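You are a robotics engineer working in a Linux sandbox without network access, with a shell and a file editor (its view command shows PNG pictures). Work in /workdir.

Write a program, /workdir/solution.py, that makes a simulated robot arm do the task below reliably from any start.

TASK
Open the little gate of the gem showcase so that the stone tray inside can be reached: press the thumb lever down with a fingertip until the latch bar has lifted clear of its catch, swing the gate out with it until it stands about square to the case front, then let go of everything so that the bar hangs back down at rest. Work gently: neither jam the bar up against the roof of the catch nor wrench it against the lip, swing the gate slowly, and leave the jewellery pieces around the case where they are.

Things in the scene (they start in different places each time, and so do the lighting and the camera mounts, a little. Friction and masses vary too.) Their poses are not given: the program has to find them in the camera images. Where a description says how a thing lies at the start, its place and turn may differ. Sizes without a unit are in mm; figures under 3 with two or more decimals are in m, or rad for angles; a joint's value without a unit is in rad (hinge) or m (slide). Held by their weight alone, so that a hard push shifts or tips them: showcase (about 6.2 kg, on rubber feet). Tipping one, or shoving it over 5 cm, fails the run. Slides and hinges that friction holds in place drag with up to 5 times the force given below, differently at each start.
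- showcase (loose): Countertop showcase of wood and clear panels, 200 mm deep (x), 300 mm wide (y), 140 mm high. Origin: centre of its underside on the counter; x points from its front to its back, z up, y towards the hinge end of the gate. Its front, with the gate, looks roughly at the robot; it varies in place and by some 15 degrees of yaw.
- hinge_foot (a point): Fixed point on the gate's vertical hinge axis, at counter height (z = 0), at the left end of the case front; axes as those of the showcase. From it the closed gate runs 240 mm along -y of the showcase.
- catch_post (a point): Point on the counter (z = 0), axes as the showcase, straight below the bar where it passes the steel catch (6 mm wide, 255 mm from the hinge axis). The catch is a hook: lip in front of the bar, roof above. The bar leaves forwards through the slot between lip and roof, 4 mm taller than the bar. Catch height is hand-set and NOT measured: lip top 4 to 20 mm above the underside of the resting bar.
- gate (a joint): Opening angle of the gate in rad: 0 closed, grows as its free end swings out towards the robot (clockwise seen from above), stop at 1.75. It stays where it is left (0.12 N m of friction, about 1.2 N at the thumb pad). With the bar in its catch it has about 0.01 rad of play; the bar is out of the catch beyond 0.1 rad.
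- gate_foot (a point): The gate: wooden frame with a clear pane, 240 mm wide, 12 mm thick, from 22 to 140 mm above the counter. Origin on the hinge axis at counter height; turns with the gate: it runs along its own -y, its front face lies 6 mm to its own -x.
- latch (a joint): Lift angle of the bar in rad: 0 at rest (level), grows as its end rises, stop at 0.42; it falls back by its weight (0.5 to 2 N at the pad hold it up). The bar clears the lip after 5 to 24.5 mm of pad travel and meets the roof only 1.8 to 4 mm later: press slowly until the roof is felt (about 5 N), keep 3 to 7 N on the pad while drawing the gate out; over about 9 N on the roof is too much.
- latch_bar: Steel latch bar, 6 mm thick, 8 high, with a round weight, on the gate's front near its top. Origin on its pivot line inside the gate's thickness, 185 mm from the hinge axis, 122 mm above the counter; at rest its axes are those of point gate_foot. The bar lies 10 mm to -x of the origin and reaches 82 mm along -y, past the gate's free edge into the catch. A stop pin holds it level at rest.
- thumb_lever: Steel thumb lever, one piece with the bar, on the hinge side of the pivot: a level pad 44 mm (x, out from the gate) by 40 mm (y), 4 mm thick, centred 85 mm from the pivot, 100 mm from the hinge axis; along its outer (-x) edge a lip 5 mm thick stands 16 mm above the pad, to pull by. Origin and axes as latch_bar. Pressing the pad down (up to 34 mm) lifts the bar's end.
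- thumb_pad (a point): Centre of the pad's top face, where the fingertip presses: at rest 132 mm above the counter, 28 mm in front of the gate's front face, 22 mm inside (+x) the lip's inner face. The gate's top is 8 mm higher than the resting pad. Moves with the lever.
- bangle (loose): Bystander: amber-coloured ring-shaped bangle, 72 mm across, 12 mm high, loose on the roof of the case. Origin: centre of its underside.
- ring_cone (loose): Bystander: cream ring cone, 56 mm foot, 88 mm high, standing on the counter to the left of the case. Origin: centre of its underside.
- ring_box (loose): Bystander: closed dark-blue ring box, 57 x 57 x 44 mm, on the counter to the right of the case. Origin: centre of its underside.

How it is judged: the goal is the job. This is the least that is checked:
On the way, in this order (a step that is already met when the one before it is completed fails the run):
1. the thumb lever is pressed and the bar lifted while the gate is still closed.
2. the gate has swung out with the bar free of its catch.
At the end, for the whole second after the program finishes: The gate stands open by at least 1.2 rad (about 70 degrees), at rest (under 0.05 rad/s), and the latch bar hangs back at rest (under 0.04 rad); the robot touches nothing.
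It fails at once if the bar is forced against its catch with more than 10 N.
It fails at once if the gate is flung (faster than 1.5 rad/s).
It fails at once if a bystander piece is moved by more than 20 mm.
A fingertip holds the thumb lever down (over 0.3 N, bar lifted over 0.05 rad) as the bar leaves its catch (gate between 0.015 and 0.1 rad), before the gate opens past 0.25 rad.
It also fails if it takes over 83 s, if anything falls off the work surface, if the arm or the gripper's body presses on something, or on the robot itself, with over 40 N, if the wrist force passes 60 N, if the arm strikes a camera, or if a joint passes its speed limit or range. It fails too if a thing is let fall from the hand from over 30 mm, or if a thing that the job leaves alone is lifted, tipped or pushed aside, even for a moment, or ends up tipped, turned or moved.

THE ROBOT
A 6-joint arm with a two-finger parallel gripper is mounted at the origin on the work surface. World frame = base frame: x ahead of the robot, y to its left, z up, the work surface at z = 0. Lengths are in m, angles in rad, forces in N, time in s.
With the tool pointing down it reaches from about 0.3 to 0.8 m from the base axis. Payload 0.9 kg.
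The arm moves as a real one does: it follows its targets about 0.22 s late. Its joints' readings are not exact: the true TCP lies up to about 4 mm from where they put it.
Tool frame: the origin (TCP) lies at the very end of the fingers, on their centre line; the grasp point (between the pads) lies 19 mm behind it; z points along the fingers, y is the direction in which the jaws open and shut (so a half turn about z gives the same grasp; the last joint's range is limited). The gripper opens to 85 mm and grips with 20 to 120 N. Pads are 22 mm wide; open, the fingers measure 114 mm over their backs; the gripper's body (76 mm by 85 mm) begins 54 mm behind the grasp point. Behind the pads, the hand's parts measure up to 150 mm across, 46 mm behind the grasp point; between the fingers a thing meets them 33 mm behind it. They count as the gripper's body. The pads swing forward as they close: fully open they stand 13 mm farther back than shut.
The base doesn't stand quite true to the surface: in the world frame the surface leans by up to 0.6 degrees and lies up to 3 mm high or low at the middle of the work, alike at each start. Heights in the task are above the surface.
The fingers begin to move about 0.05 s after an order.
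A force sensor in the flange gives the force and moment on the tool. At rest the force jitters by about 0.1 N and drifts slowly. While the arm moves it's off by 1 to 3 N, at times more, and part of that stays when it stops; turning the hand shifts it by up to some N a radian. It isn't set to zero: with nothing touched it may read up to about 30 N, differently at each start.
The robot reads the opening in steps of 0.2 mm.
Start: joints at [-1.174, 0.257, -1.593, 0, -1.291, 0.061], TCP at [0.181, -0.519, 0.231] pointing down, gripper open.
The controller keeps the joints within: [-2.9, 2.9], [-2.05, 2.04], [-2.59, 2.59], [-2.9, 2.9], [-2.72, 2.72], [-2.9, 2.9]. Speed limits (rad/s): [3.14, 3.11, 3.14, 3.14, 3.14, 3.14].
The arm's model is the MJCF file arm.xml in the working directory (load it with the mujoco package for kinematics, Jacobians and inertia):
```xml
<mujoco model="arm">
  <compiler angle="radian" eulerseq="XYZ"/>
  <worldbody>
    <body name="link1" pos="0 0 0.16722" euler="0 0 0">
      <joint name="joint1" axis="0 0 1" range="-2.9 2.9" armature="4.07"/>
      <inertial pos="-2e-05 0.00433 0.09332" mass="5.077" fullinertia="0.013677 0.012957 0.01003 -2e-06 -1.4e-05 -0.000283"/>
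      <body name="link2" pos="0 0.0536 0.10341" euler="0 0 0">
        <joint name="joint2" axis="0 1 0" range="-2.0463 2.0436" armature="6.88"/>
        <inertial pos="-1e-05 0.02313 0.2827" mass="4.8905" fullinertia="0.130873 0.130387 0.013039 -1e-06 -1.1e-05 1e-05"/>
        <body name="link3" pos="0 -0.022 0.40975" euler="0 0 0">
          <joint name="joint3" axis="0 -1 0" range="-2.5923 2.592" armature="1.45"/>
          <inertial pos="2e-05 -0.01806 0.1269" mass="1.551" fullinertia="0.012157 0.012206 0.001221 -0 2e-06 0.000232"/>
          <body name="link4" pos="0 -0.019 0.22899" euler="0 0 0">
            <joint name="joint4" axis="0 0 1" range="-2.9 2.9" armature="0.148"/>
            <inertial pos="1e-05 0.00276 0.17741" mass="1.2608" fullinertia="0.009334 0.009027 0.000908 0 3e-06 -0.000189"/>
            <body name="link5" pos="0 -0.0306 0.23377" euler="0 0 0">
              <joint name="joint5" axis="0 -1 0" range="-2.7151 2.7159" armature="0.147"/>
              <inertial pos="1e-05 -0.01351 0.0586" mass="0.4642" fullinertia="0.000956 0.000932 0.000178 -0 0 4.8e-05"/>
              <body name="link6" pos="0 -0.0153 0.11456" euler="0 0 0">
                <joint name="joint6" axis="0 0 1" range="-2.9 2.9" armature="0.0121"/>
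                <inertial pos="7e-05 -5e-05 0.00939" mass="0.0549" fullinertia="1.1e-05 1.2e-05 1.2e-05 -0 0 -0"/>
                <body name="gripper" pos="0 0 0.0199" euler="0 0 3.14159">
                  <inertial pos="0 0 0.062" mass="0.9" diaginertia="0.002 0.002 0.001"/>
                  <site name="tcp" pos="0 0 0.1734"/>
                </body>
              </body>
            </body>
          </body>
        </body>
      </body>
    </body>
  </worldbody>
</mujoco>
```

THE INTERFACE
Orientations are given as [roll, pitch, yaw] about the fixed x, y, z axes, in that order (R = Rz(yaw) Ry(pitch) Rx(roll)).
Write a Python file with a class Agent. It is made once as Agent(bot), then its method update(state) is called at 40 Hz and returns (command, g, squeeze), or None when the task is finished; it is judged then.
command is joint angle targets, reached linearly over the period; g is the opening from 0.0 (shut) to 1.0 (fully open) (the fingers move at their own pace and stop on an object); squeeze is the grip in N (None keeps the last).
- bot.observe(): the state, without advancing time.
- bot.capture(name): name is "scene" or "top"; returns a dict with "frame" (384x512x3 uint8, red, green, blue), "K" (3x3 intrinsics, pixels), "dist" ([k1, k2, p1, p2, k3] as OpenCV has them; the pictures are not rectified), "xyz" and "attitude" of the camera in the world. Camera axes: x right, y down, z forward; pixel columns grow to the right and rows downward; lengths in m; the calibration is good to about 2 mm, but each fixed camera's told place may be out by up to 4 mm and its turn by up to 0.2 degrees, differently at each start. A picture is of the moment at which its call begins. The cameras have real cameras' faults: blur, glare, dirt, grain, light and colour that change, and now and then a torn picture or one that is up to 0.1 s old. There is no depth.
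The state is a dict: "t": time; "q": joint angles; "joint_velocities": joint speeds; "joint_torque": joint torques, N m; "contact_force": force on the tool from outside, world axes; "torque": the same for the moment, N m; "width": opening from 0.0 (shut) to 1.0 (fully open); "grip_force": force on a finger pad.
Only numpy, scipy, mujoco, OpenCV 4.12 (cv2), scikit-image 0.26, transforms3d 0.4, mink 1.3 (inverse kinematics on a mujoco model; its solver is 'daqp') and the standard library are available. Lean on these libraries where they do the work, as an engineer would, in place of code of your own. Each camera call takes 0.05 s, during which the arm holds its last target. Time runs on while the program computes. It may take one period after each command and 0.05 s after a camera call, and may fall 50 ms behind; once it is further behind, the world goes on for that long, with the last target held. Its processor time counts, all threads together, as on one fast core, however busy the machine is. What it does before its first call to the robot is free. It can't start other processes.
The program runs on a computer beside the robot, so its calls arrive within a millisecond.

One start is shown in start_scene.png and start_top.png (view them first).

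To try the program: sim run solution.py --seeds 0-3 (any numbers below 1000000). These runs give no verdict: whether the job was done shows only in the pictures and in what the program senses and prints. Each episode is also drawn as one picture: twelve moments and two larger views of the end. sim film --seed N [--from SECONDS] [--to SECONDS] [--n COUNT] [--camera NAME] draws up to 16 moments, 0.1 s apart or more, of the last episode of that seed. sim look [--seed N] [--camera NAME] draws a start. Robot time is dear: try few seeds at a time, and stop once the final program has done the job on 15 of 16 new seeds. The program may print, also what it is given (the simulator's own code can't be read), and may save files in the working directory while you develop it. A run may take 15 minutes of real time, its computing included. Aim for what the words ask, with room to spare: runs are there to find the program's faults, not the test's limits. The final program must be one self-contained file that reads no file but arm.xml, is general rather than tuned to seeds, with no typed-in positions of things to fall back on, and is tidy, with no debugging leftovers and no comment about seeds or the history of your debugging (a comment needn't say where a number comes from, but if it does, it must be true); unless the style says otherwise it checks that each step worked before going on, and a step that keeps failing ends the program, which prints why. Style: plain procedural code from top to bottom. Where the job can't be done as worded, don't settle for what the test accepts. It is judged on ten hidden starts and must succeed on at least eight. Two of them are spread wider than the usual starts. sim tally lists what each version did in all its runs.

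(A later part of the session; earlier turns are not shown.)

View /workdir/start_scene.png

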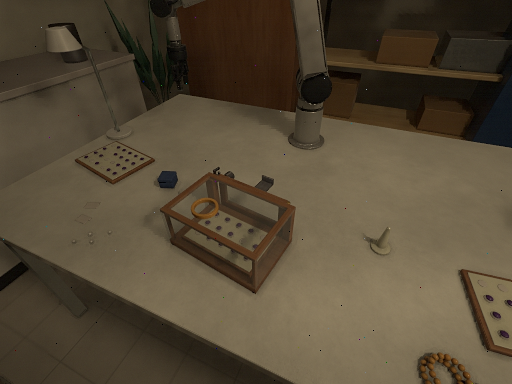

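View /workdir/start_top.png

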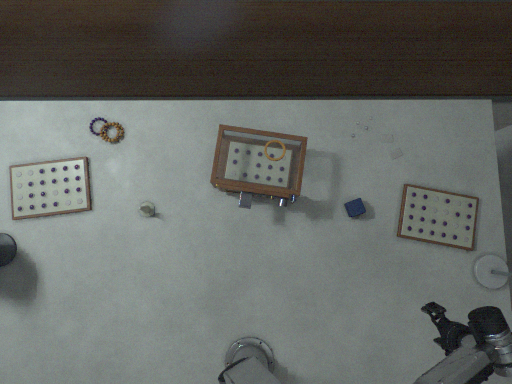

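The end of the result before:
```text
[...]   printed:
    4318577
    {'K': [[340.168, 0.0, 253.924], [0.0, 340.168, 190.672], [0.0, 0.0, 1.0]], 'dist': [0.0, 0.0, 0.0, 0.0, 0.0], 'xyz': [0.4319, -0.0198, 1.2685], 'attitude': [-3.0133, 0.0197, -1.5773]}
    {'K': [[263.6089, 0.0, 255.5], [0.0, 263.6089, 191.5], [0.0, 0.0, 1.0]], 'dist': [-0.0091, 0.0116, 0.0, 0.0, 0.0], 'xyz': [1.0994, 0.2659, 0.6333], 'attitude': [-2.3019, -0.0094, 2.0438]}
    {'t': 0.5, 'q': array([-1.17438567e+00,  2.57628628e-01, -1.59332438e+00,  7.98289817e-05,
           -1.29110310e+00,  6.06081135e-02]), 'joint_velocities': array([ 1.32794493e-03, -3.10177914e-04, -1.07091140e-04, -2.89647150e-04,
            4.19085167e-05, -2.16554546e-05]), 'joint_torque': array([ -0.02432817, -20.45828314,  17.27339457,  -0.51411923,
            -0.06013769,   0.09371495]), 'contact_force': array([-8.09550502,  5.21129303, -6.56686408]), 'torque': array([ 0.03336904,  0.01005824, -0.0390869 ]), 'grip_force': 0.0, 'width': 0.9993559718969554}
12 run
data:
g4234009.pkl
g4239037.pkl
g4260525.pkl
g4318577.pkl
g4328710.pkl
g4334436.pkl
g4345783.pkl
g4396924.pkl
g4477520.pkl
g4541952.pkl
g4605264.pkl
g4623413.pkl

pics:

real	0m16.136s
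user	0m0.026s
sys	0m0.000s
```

```bash
cd /workdir; cat > /tmp/m.py <<'E'
import pickle,glob,cv2,numpy as np
fs=sorted(glob.glob('data/g*.pkl'))
for n,(x,y,w,h) in (('top',(130,70,250,190)),('scene',(110,130,250,190))):
    t=[]
    for f in fs:
        d=pickle.load(open(f,'rb'))
        im=np.median([c['frame'] for c in d[n]],0).astype(np.uint8)[...,::-1]
        t.append(cv2.resize(im[y:y+h,x:x+w],None,fx=2,fy=2,interpolation=cv2.INTER_CUBIC))
    cv2.imwrite(f'/tmp/{n}.png',np.vstack([np.hstack(t[i:i+4]) for i in (0,4,8)]))
E
python /tmp/m.py
```

View /tmp/scene.png

View /tmp/top.png

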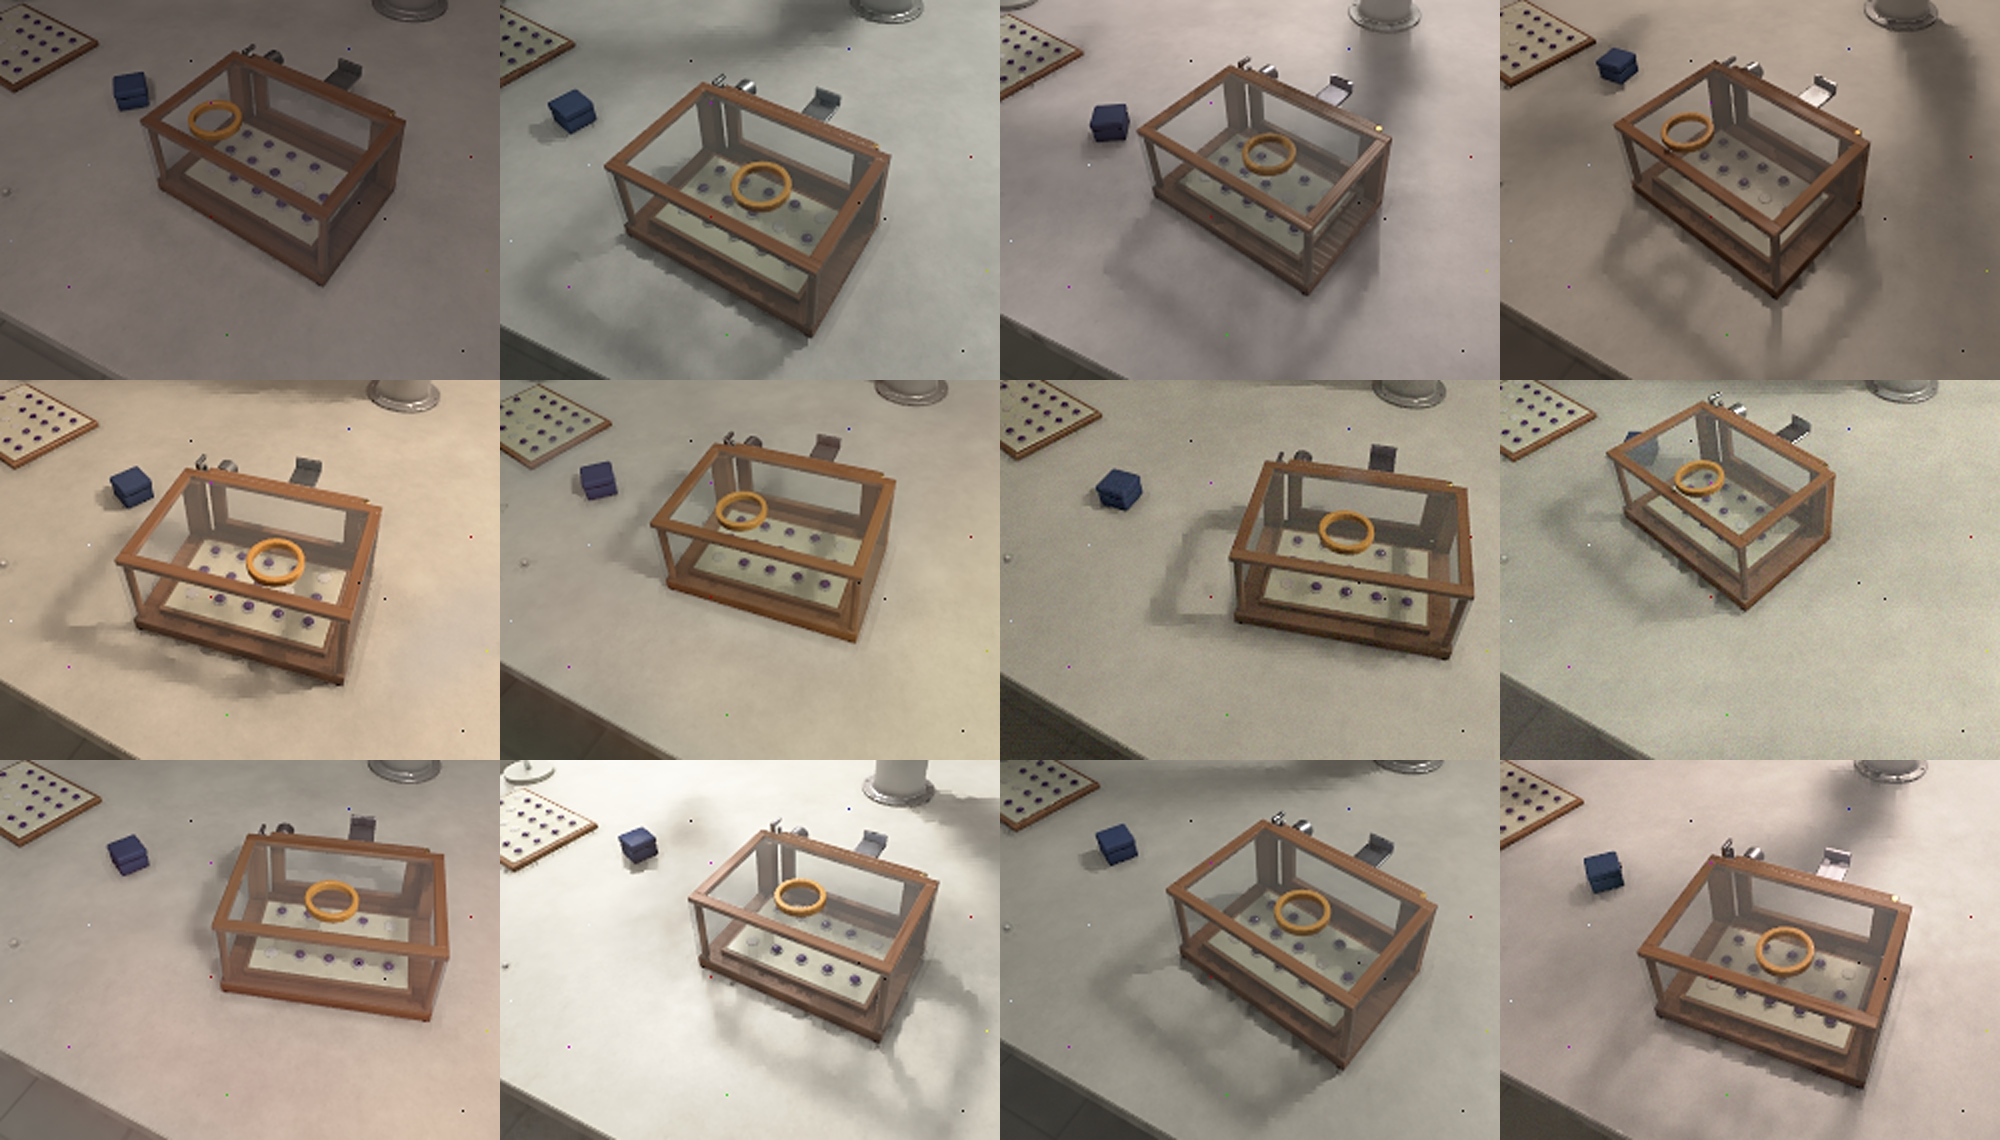

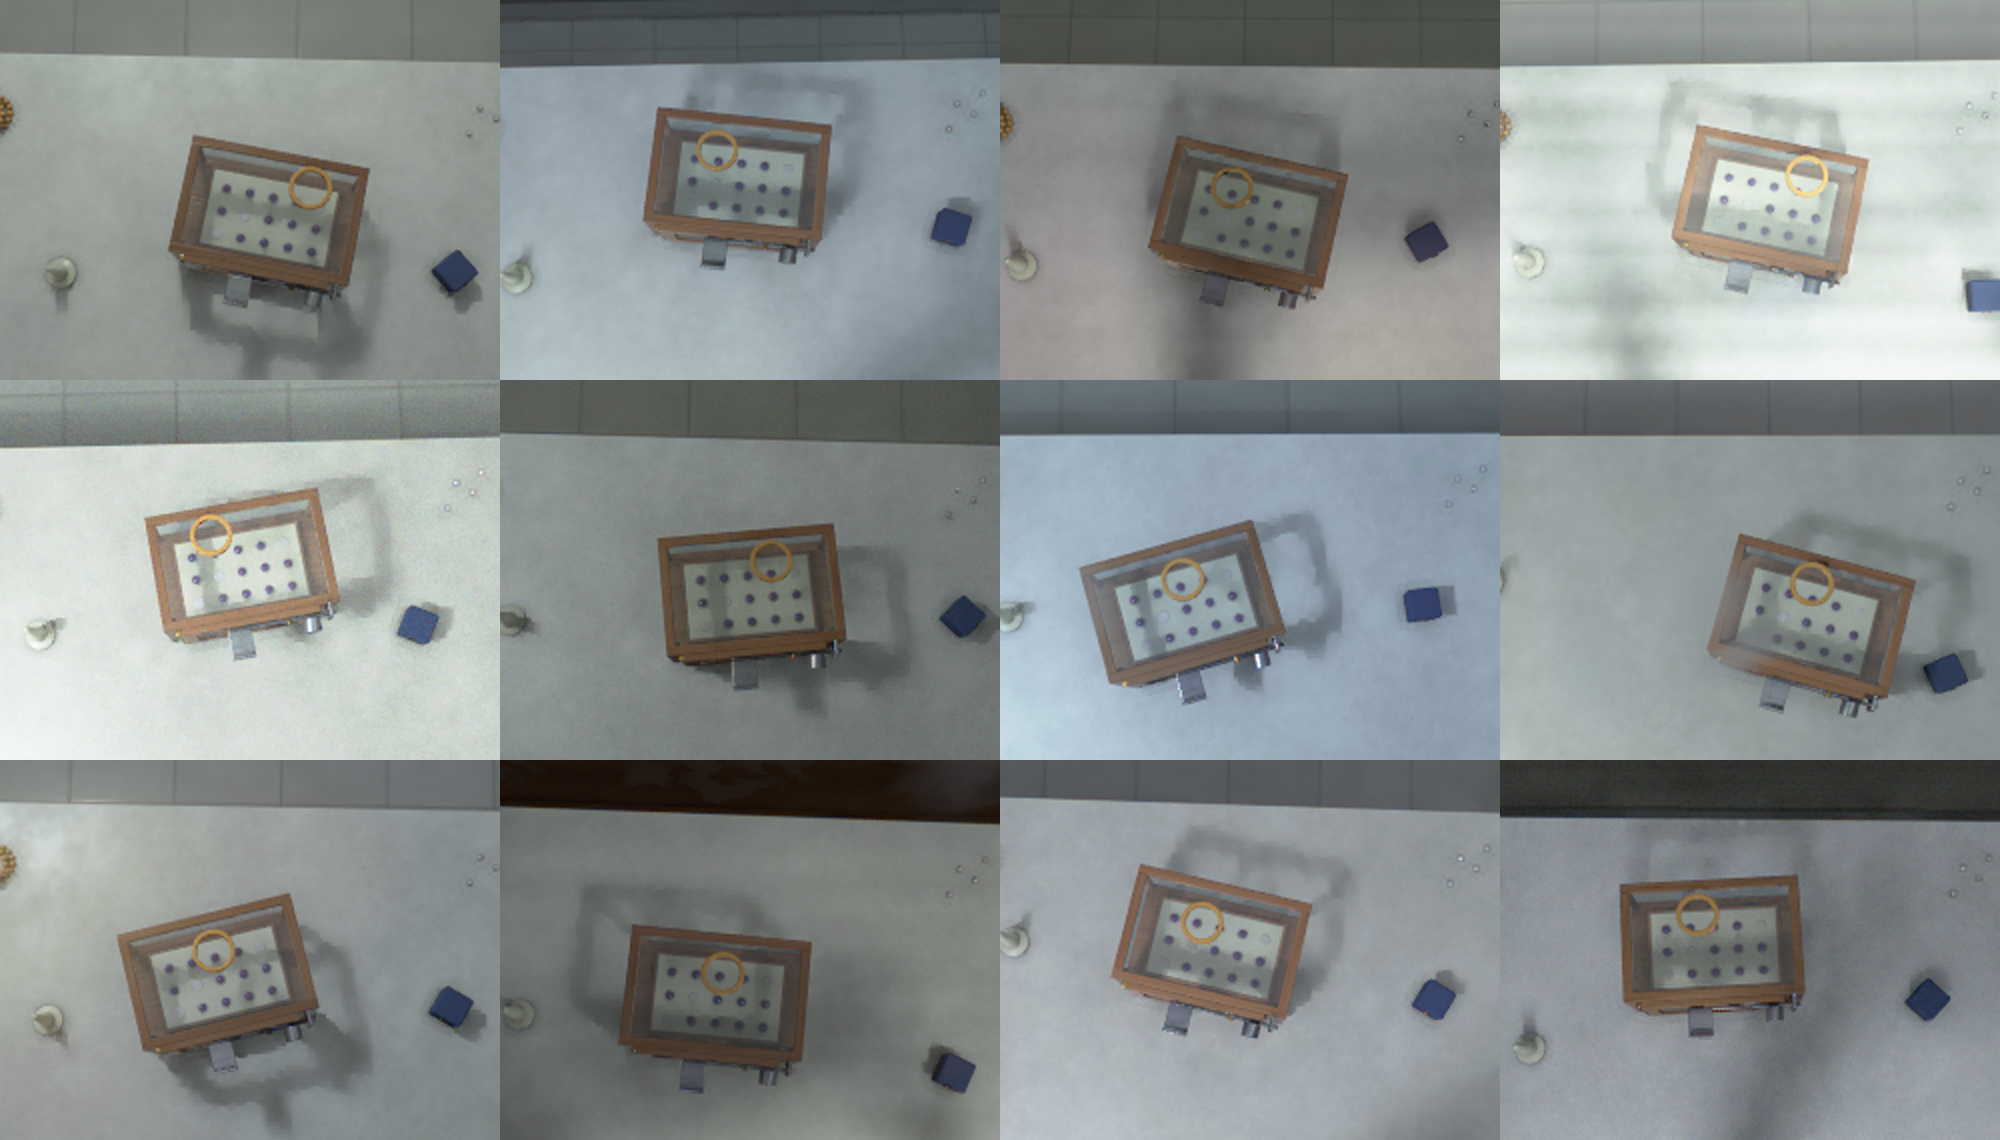

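```bash
cd /workdir; cat > vis.py <<'E'
import numpy as np, cv2
from scipy.ndimage import map_coordinates
from scipy.optimize import minimize
from transforms3d.euler import euler2mat
H=0.14
def rz(a): return euler2mat(0,0,a)
def merge(shots):
    v=dict(shots[0]); v['rgb']=np.median([s['frame'] for s in shots],0).astype(np.float32)
    v['R']=euler2mat(*v['attitude'])
    lg=np.log(v['rgb']+8)
    v['wood']=lg[...,0]-0.5*(lg[...,1]+lg[...,2])
    return v
def project(v,P):
    P=np.asarray(P,float); c=(P.reshape(-1,3)-v['xyz'])@v['R']
    x=c[:,:2]/c[:,2:]; r2=(x**2).sum(1,keepdims=True); k=v['dist']
    x=x*(1+k[0]*r2+k[1]*r2**2+k[4]*r2**3)
    K=np.asarray(v['K'])
    return (x*[K[0,0],K[1,1]]+K[:2,2]).reshape(P.shape[:-1]+(2,))
def sample(v,key,P,interp=cv2.INTER_LINEAR):
    uv=project(v,P).astype(np.float32)
    return cv2.remap(v[key],uv[...,0],uv[...,1],interp,borderMode=cv2.BORDER_REPLICATE)
def place(pose,P): return P@rz(pose[2]).T+[pose[0],pose[1],0]
def grid(xs,ys,z):
    X,Y=np.meshgrid(xs,ys,indexing='ij'); return np.stack([X,Y,np.full_like(X,z)],-1)
def coarse(v):
    s=.004
    xs=np.arange(.15,1.1,s); ys=np.arange(-.55,.55,s)
    m=sample(v,'wood',grid(xs,ys,H))
    t=np.arange(-52,53)*s; best=[]
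    for yaw in np.radians(np.arange(-40,41,2)):
        L=grid(t,t,0)@rz(yaw)
        d=np.maximum(abs(L[...,0])-.1,abs(L[...,1])-.15)
        ring=(d<0)&(d>-.016); out=(d>.004)&(d<.02)
        T=(ring/ring.sum()-out/out.sum()).astype(np.float32)
        r=cv2.matchTemplate(m,T,cv2.TM_CCORR); i,j=np.unravel_index(r.argmax(),r.shape)
        best.append((r[i,j],xs[i+52],ys[j+52],yaw))
    return max(best)
def edges():
    P=[];N=[]
    for a in np.linspace(-.14,.14,50): P.append((.1,a,H));N.append((1,0,0))
    for a in np.linspace(-.09,.09,34):
        for sg in(-1,1): P.append((a,sg*.15,H));N.append((0,sg,0))
    return np.array(P),np.array(N,float)
def refine(v,p0):
    P,N=edges()
    def f(p):
        Q=place(p*[.001,.001,.01]+p0,np.stack([P-.0025*N,P+.0025*N]))
        uv=project(v,Q); w=map_coordinates(v['wood'],[uv[...,1],uv[...,0]],order=1)
        return -(w[0]-w[1]).mean()
    r=minimize(f,np.zeros(3),method='Nelder-Mead',options=dict(initial_simplex=np.vstack([np.zeros(3),2*np.eye(3)]),xatol=.02))
    return r.x*[.001,.001,.01]+p0,-r.fun
E
cat > /tmp/a.py <<'E'
import sys;sys.path.insert(0,'/workdir')
from vis import *
import pickle,glob,time
acc={'top':[],'scene':[]};out={}
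for f in sorted(glob.glob('data/g*.pkl')):
    d=pickle.load(open(f,'rb')); V={n:merge(d[n]) for n in acc}
    t=time.time();c=coarse(V['top']); p,s=refine(V['top'],np.array(c[1:]));print(f,np.round(c,3),p.round(4),round(s,3),round(time.time()-t,2))
    out[f]=p
    for n in acc:
        G=place(p,grid(np.arange(.13,-.19,-.0004),np.arange(.18,-.18,-.0004),H))
        im=sample(V[n],'rgb',G,cv2.INTER_CUBIC); acc[n].append(im/im[:30].mean((0,1))*170)
pickle.dump(out,open('/tmp/poses.pkl','wb'))
ims=[]
for n in acc:
    im=np.clip(np.mean(acc[n],0),0,255).astype(np.uint8)[...,::-1].copy()
    for x in np.arange(-.18,.13,.02):
        for y in np.arange(-.16,.17,.02): cv2.circle(im,(round((.18-y)/.0004),round((.13-x)/.0004)),1,(0,255,0),-1)
    cv2.rectangle(im,(75,75),(825,575),(255,0,0),1)
    ims.append(im)
cv2.imwrite('/tmp/avg.png',np.hstack(ims))
E
python /tmp/a.py
```

View /tmp/avg.png

```text
data/g4234009.pkl [ 0.274  0.63  -0.026 -0.175] [ 0.6319 -0.0279 -0.1712] 0.266 0.06
data/g4239037.pkl [ 0.311  0.694  0.006 -0.14 ] [ 0.6936  0.0068 -0.127 ] 0.31 0.05
data/g4260525.pkl [ 0.289  0.634  0.002 -0.209] [ 0.6356  0.0028 -0.2191] 0.283 0.05
data/g4318577.pkl [ 0.237  0.65  -0.034 -0.209] [ 0.6517 -0.0358 -0.2177] 0.241 0.05
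data/g4328710.pkl [ 0.273  0.69  -0.002  0.14 ] [ 0.6933 -0.0032  0.1547] 0.273 0.05
data/g4334436.pkl [ 0.334  0.634 -0.022  0.105] [ 0.6367 -0.0217  0.1057] 0.339 0.05
data/g4345783.pkl [0.254 0.606 0.094 0.279] [0.6069 0.0941 0.2695] 0.241 0.05
data/g4396924.pkl [ 0.271  0.59  -0.122 -0.279] [ 0.5912 -0.1216 -0.2711] 0.268 0.05
data/g4477520.pkl [0.264 0.61  0.062 0.279] [0.6126 0.0611 0.2654] 0.261 0.05
data/g4541952.pkl [ 0.293  0.59   0.026 -0.07 ] [ 0.5906  0.0278 -0.0695] 0.297 0.05
data/g4605264.pkl [ 0.307  0.658  0.046 -0.209] [ 0.6608  0.044  -0.2064] 0.303 0.05
data/g4623413.pkl [0.325 0.69  0.042 0.07 ] [0.6905 0.0428 0.0614] 0.338 0.05
```

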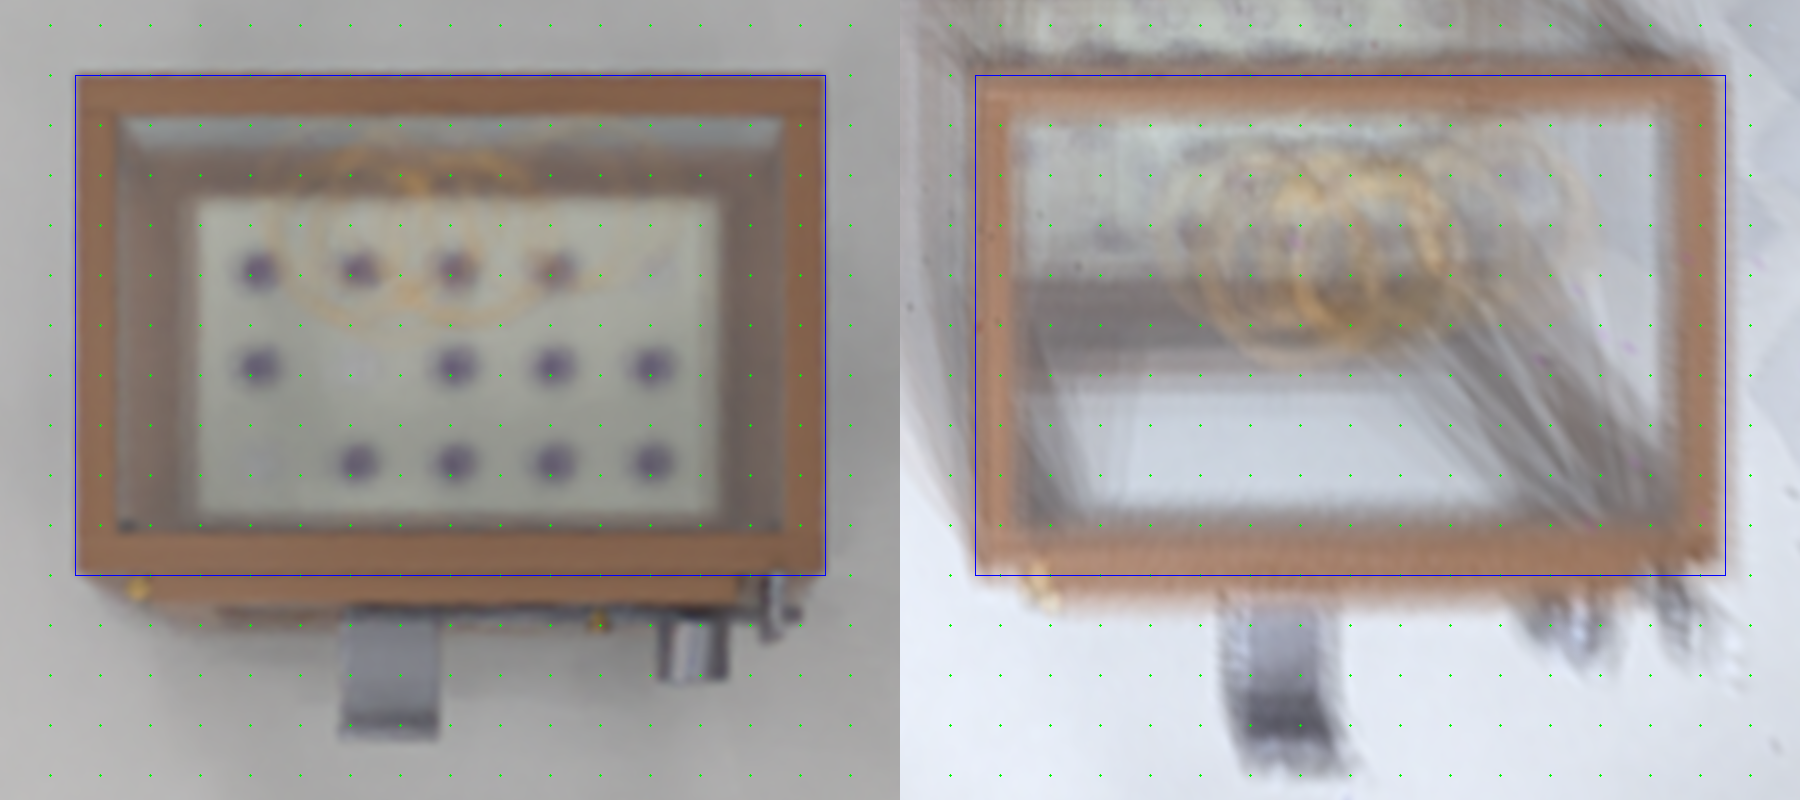

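```bash
cd /workdir; cat > exp1.py <<'E'
import sys; sys.path.insert(0,'/workdir')
import numpy as np, mujoco, mink, pickle
from vis import *
DT=.025
model=mujoco.MjModel.from_xml_path('arm.xml'); conf=mink.Configuration(model)
task=mink.FrameTask('tcp','site',1.,.3)
def fk(q):
    conf.update(q); T=conf.get_transform_frame_to_world('tcp','site'); return T.translation().copy()
def ik(p,yaw,q,n=3):
    conf.update(q); task.set_target(mink.SE3.from_rotation_and_translation(mink.SO3.from_matrix(euler2mat(np.pi,0,yaw)),p))
    for _ in range(n): conf.integrate_inplace(mink.solve_ik(conf,[task],1.,'daqp',1e-6),1.)
    return conf.q.copy()
class Agent:
    def __init__(s,bot): s.bot=bot; s.log=[]; s.ph=0; s.g=s.run(); s.p=np.zeros(3)
    def update(s,st):
        s.st=st; q=next(s.g,None)
        s.log.append(np.r_[st['t'],s.ph,fk(st['q']),s.p,st['contact_force'],st['torque'],st['width'],st['joint_torque']])
        if q is None: np.save(f'data/log{s.k}.npy',s.log); return None
        return q,0.,40
    def run(s):
        v=merge([s.bot.capture('top') for _ in range(5)]); s.k=int(v['xyz'][0]*1e7)
        pose,_=refine(v,np.array(coarse(v)[1:])); print(s.k,pose)
        hinge=place(pose,np.array([-.106,.125,0]))
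        def tgt(a,x,y,z):
            s.p=hinge+rz(pose[2]-a)@[x,y,z]; s.q=ik(s.p,pose[2]-a+np.pi,s.q); return s.q
        q0=s.st['q'].copy(); s.q=q0.copy(); s.q[0]=0; s.q[5]=0
        x,y=-.034,-.098
        for _ in range(10): q1=tgt(0,x,y,.23)
        print(q1)
        for u in np.linspace(0,1,120): yield q0+(q1-q0)*(u*u*(3-2*u))
        for u in np.linspace(0,1,80): yield tgt(0,x,y,.23-.085*(u*u*(3-2*u)))
        def wait(n):
            F=[]
            for _ in range(n): F.append(s.st['contact_force']); yield s.q
            return np.mean(F[-8:],0)
        s.ph=1
        f0=yield from wait(40); z=.145; s.ph=2
        while z>.095 and (s.st['contact_force']-f0)[2]<4:
            z-=.0012*DT; yield tgt(0,x,y,z)
        s.ph=3; z+=.0002; tgt(0,x,y,z)
        f=yield from wait(40); print(z,f-f0)
        s.ph=4
        for _ in range(200):
            x-=.003*DT; yield tgt(0,x,y,z)
            if (rz(pose[2]).T@(s.st['contact_force']-f0))[0]>10: print('stuck'); return
        s.ph=5
        for u in np.linspace(0,1,400): yield tgt(1.5*u*u*(3-2*u),x,y,z)
        s.ph=6; yield from wait(30)
        for u in np.linspace(0,1,40): yield tgt(1.5,x+.006*u,y,z)
        s.ph=7
        for u in np.linspace(0,1,200): yield tgt(1.5,x+.006,y,z+(.15-z)*u)
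        for u in np.linspace(0,1,60): yield tgt(1.5,x+.006,y,.15+.08*u)
        yield from wait(30)
E
cat > plot.py <<'E'
import sys,numpy as np,cv2
def panel(t,ys,ph,title,W=1800,H=260):
    im=np.full((H,W,3),255,np.uint8); lo=min(y.min() for y in ys);hi=max(y.max() for y in ys)+1e-9
    X=lambda t_:(60+(t_-t[0])/(t[-1]-t[0])*(W-70)); Y=lambda y:(H-20-(y-lo)/(hi-lo)*(H-40))
    st=10**np.floor(np.log10((hi-lo)/2)); st*=2 if (hi-lo)/st>12 else 1
    for g in np.arange(np.ceil(lo/st)*st,hi,st): cv2.line(im,(60,int(Y(g))),(W,int(Y(g))),(220,)*3); cv2.putText(im,f'{g:.4g}',(2,int(Y(g))+4),0,.4,(0,0,0))
    for g in range(int(t[0])+1,int(t[-1])+1,2): cv2.putText(im,str(g),(int(X(g)),H-3),0,.4,(0,0,0))
    for i in np.nonzero(np.diff(ph))[0]: cv2.line(im,(int(X(t[i])),0),(int(X(t[i])),H),(180,)*3)
    for y,c in zip(ys,[(0,0,255),(0,160,0),(255,0,0),(0,0,0)]): cv2.polylines(im,[np.c_[X(t),Y(y)].astype(np.int32)],False,c)
    cv2.putText(im,title,(70,14),0,.5,(0,0,0)); return im
if __name__=='__main__':
    L=np.load(sys.argv[1]); f0=L[L[:,1]==1][-8:,8:14].mean(0)
    if len(sys.argv)>2: L=L[(L[:,0]>float(sys.argv[2]))&(L[:,0]<float(sys.argv[3]))]
    else: L=L[L[:,1]>0]
    t=L[:,0];ph=L[:,1]
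    cv2.imwrite('/tmp/p.png',np.vstack([panel(t,list((L[:,8:11]-f0[:3]).T),ph,'F xyz=rgb',H=400),panel(t,[L[:,4]*1e3,L[:,7]*1e3],ph,'z act, cmd'),panel(t,list((L[:,2:5]-L[:,5:8]).T*1e3),ph,'err'),panel(t,list((L[:,11:14]-f0[3:]).T),ph,'M')]))
E
sim run exp1.py --seeds 0; python plot.py data/log4396924.npy; ls pics
```

View /tmp/p.png

```text
seed 0: ran (66.4 s)
  peaks (forces smoothed over 0.04 s; joint_speed as a share of its limit): {'wrist_N': 21.59, 'joint_speed': 0.45}
  printed:
    4396924 [ 0.59116018 -0.12157336 -0.27112266]
    [-0.0426651   0.06114047 -1.82208953 -0.01030794 -1.25831459 -2.9       ]
    0.10457999999999695 [-1.47174184 -0.85185753  4.86784974]
seed 0 drawn, picture: /workdir/pics/film_13_0.png
1 run
film_13_0.png
```

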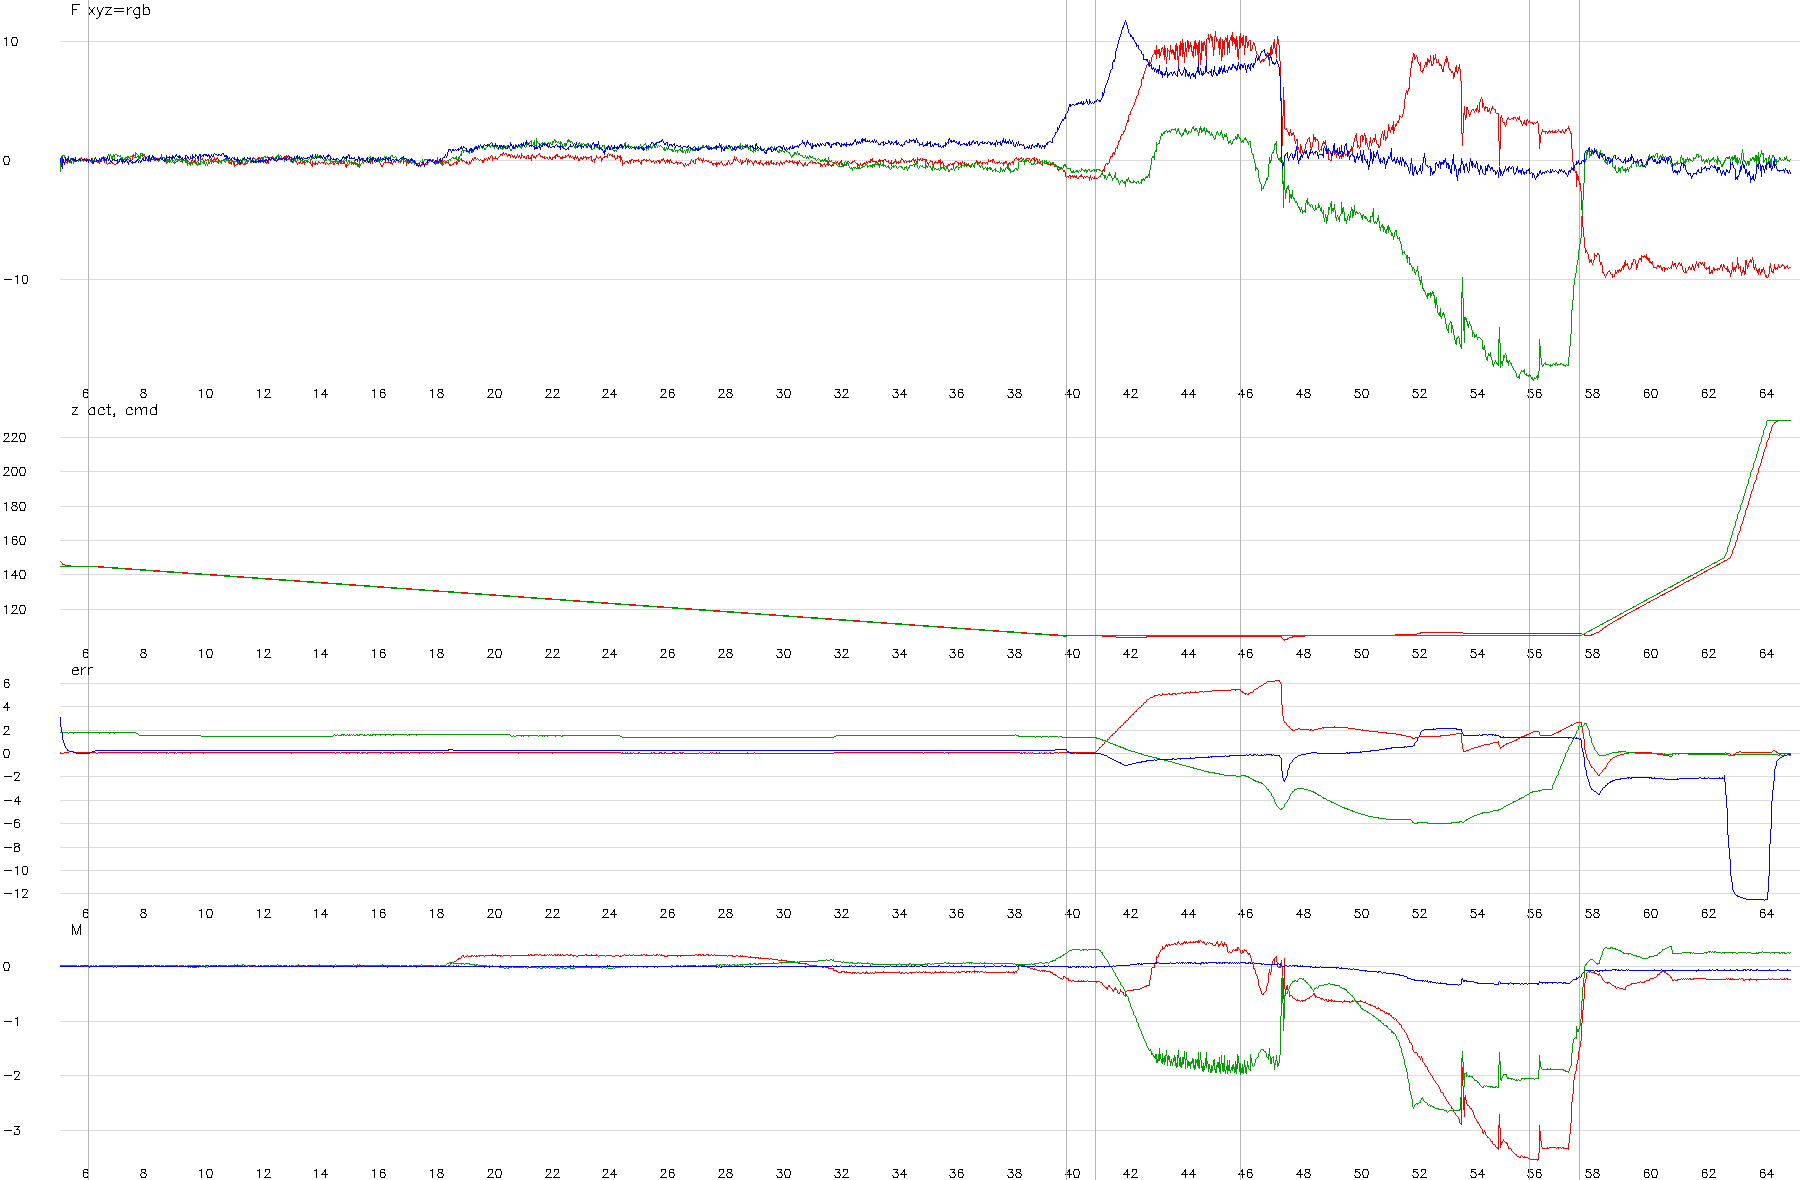

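View /workdir/pics/film_13_0.png

```bash
cd /workdir; python plot.py data/log4396924.npy 37 49; sim film --seed 0 --from 39 --to 57 --n 6; sim look --seed 0 --camera xx
```

View /tmp/p.png

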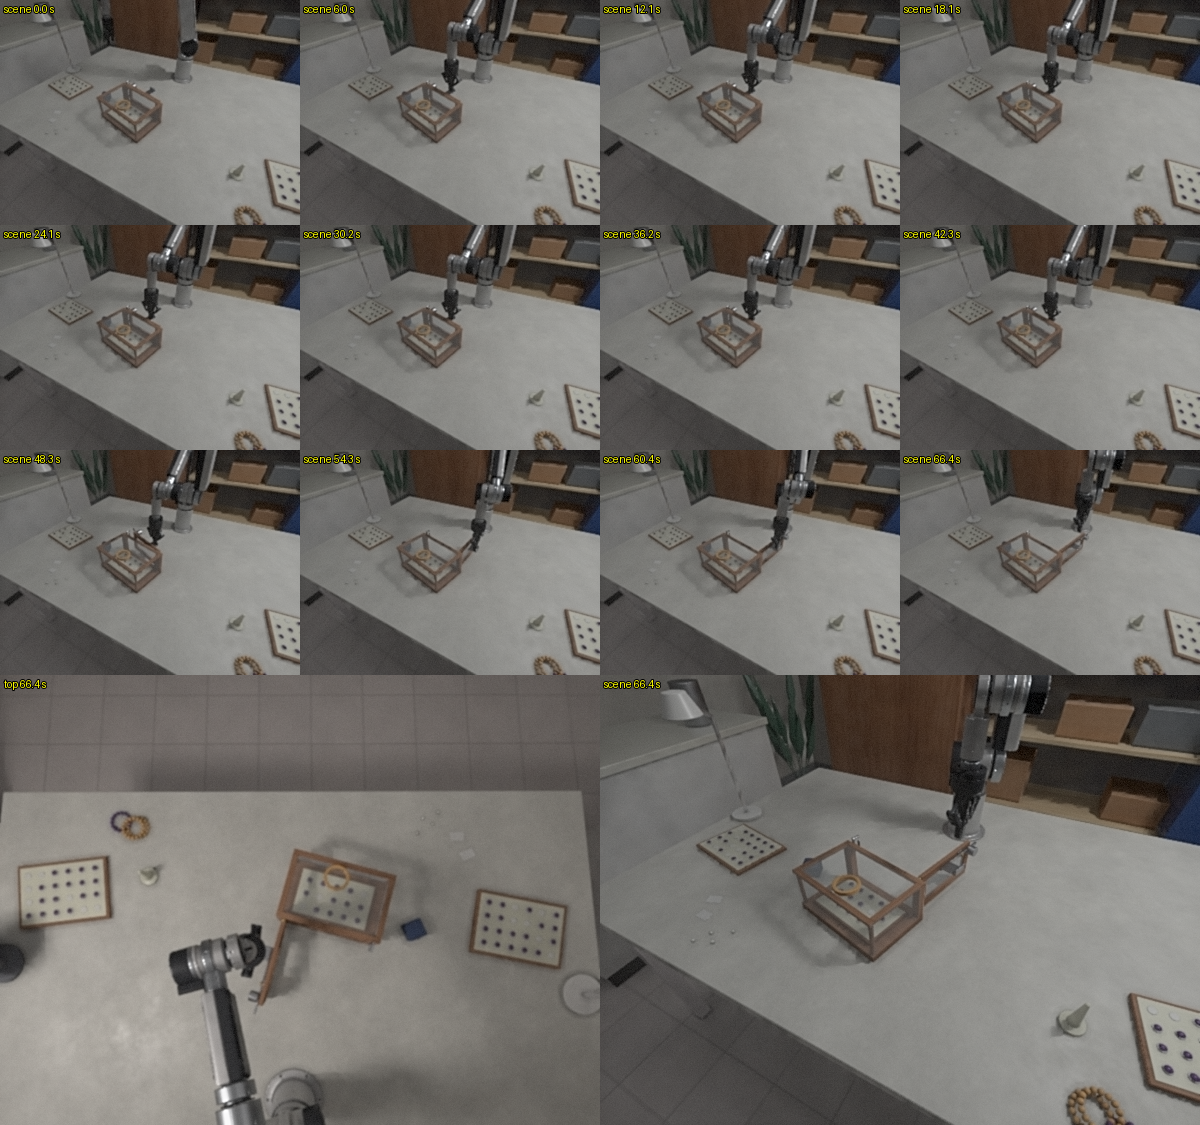

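```text
picture: /workdir/pics/part_0_0.png
refused: cameras: scene, top
```

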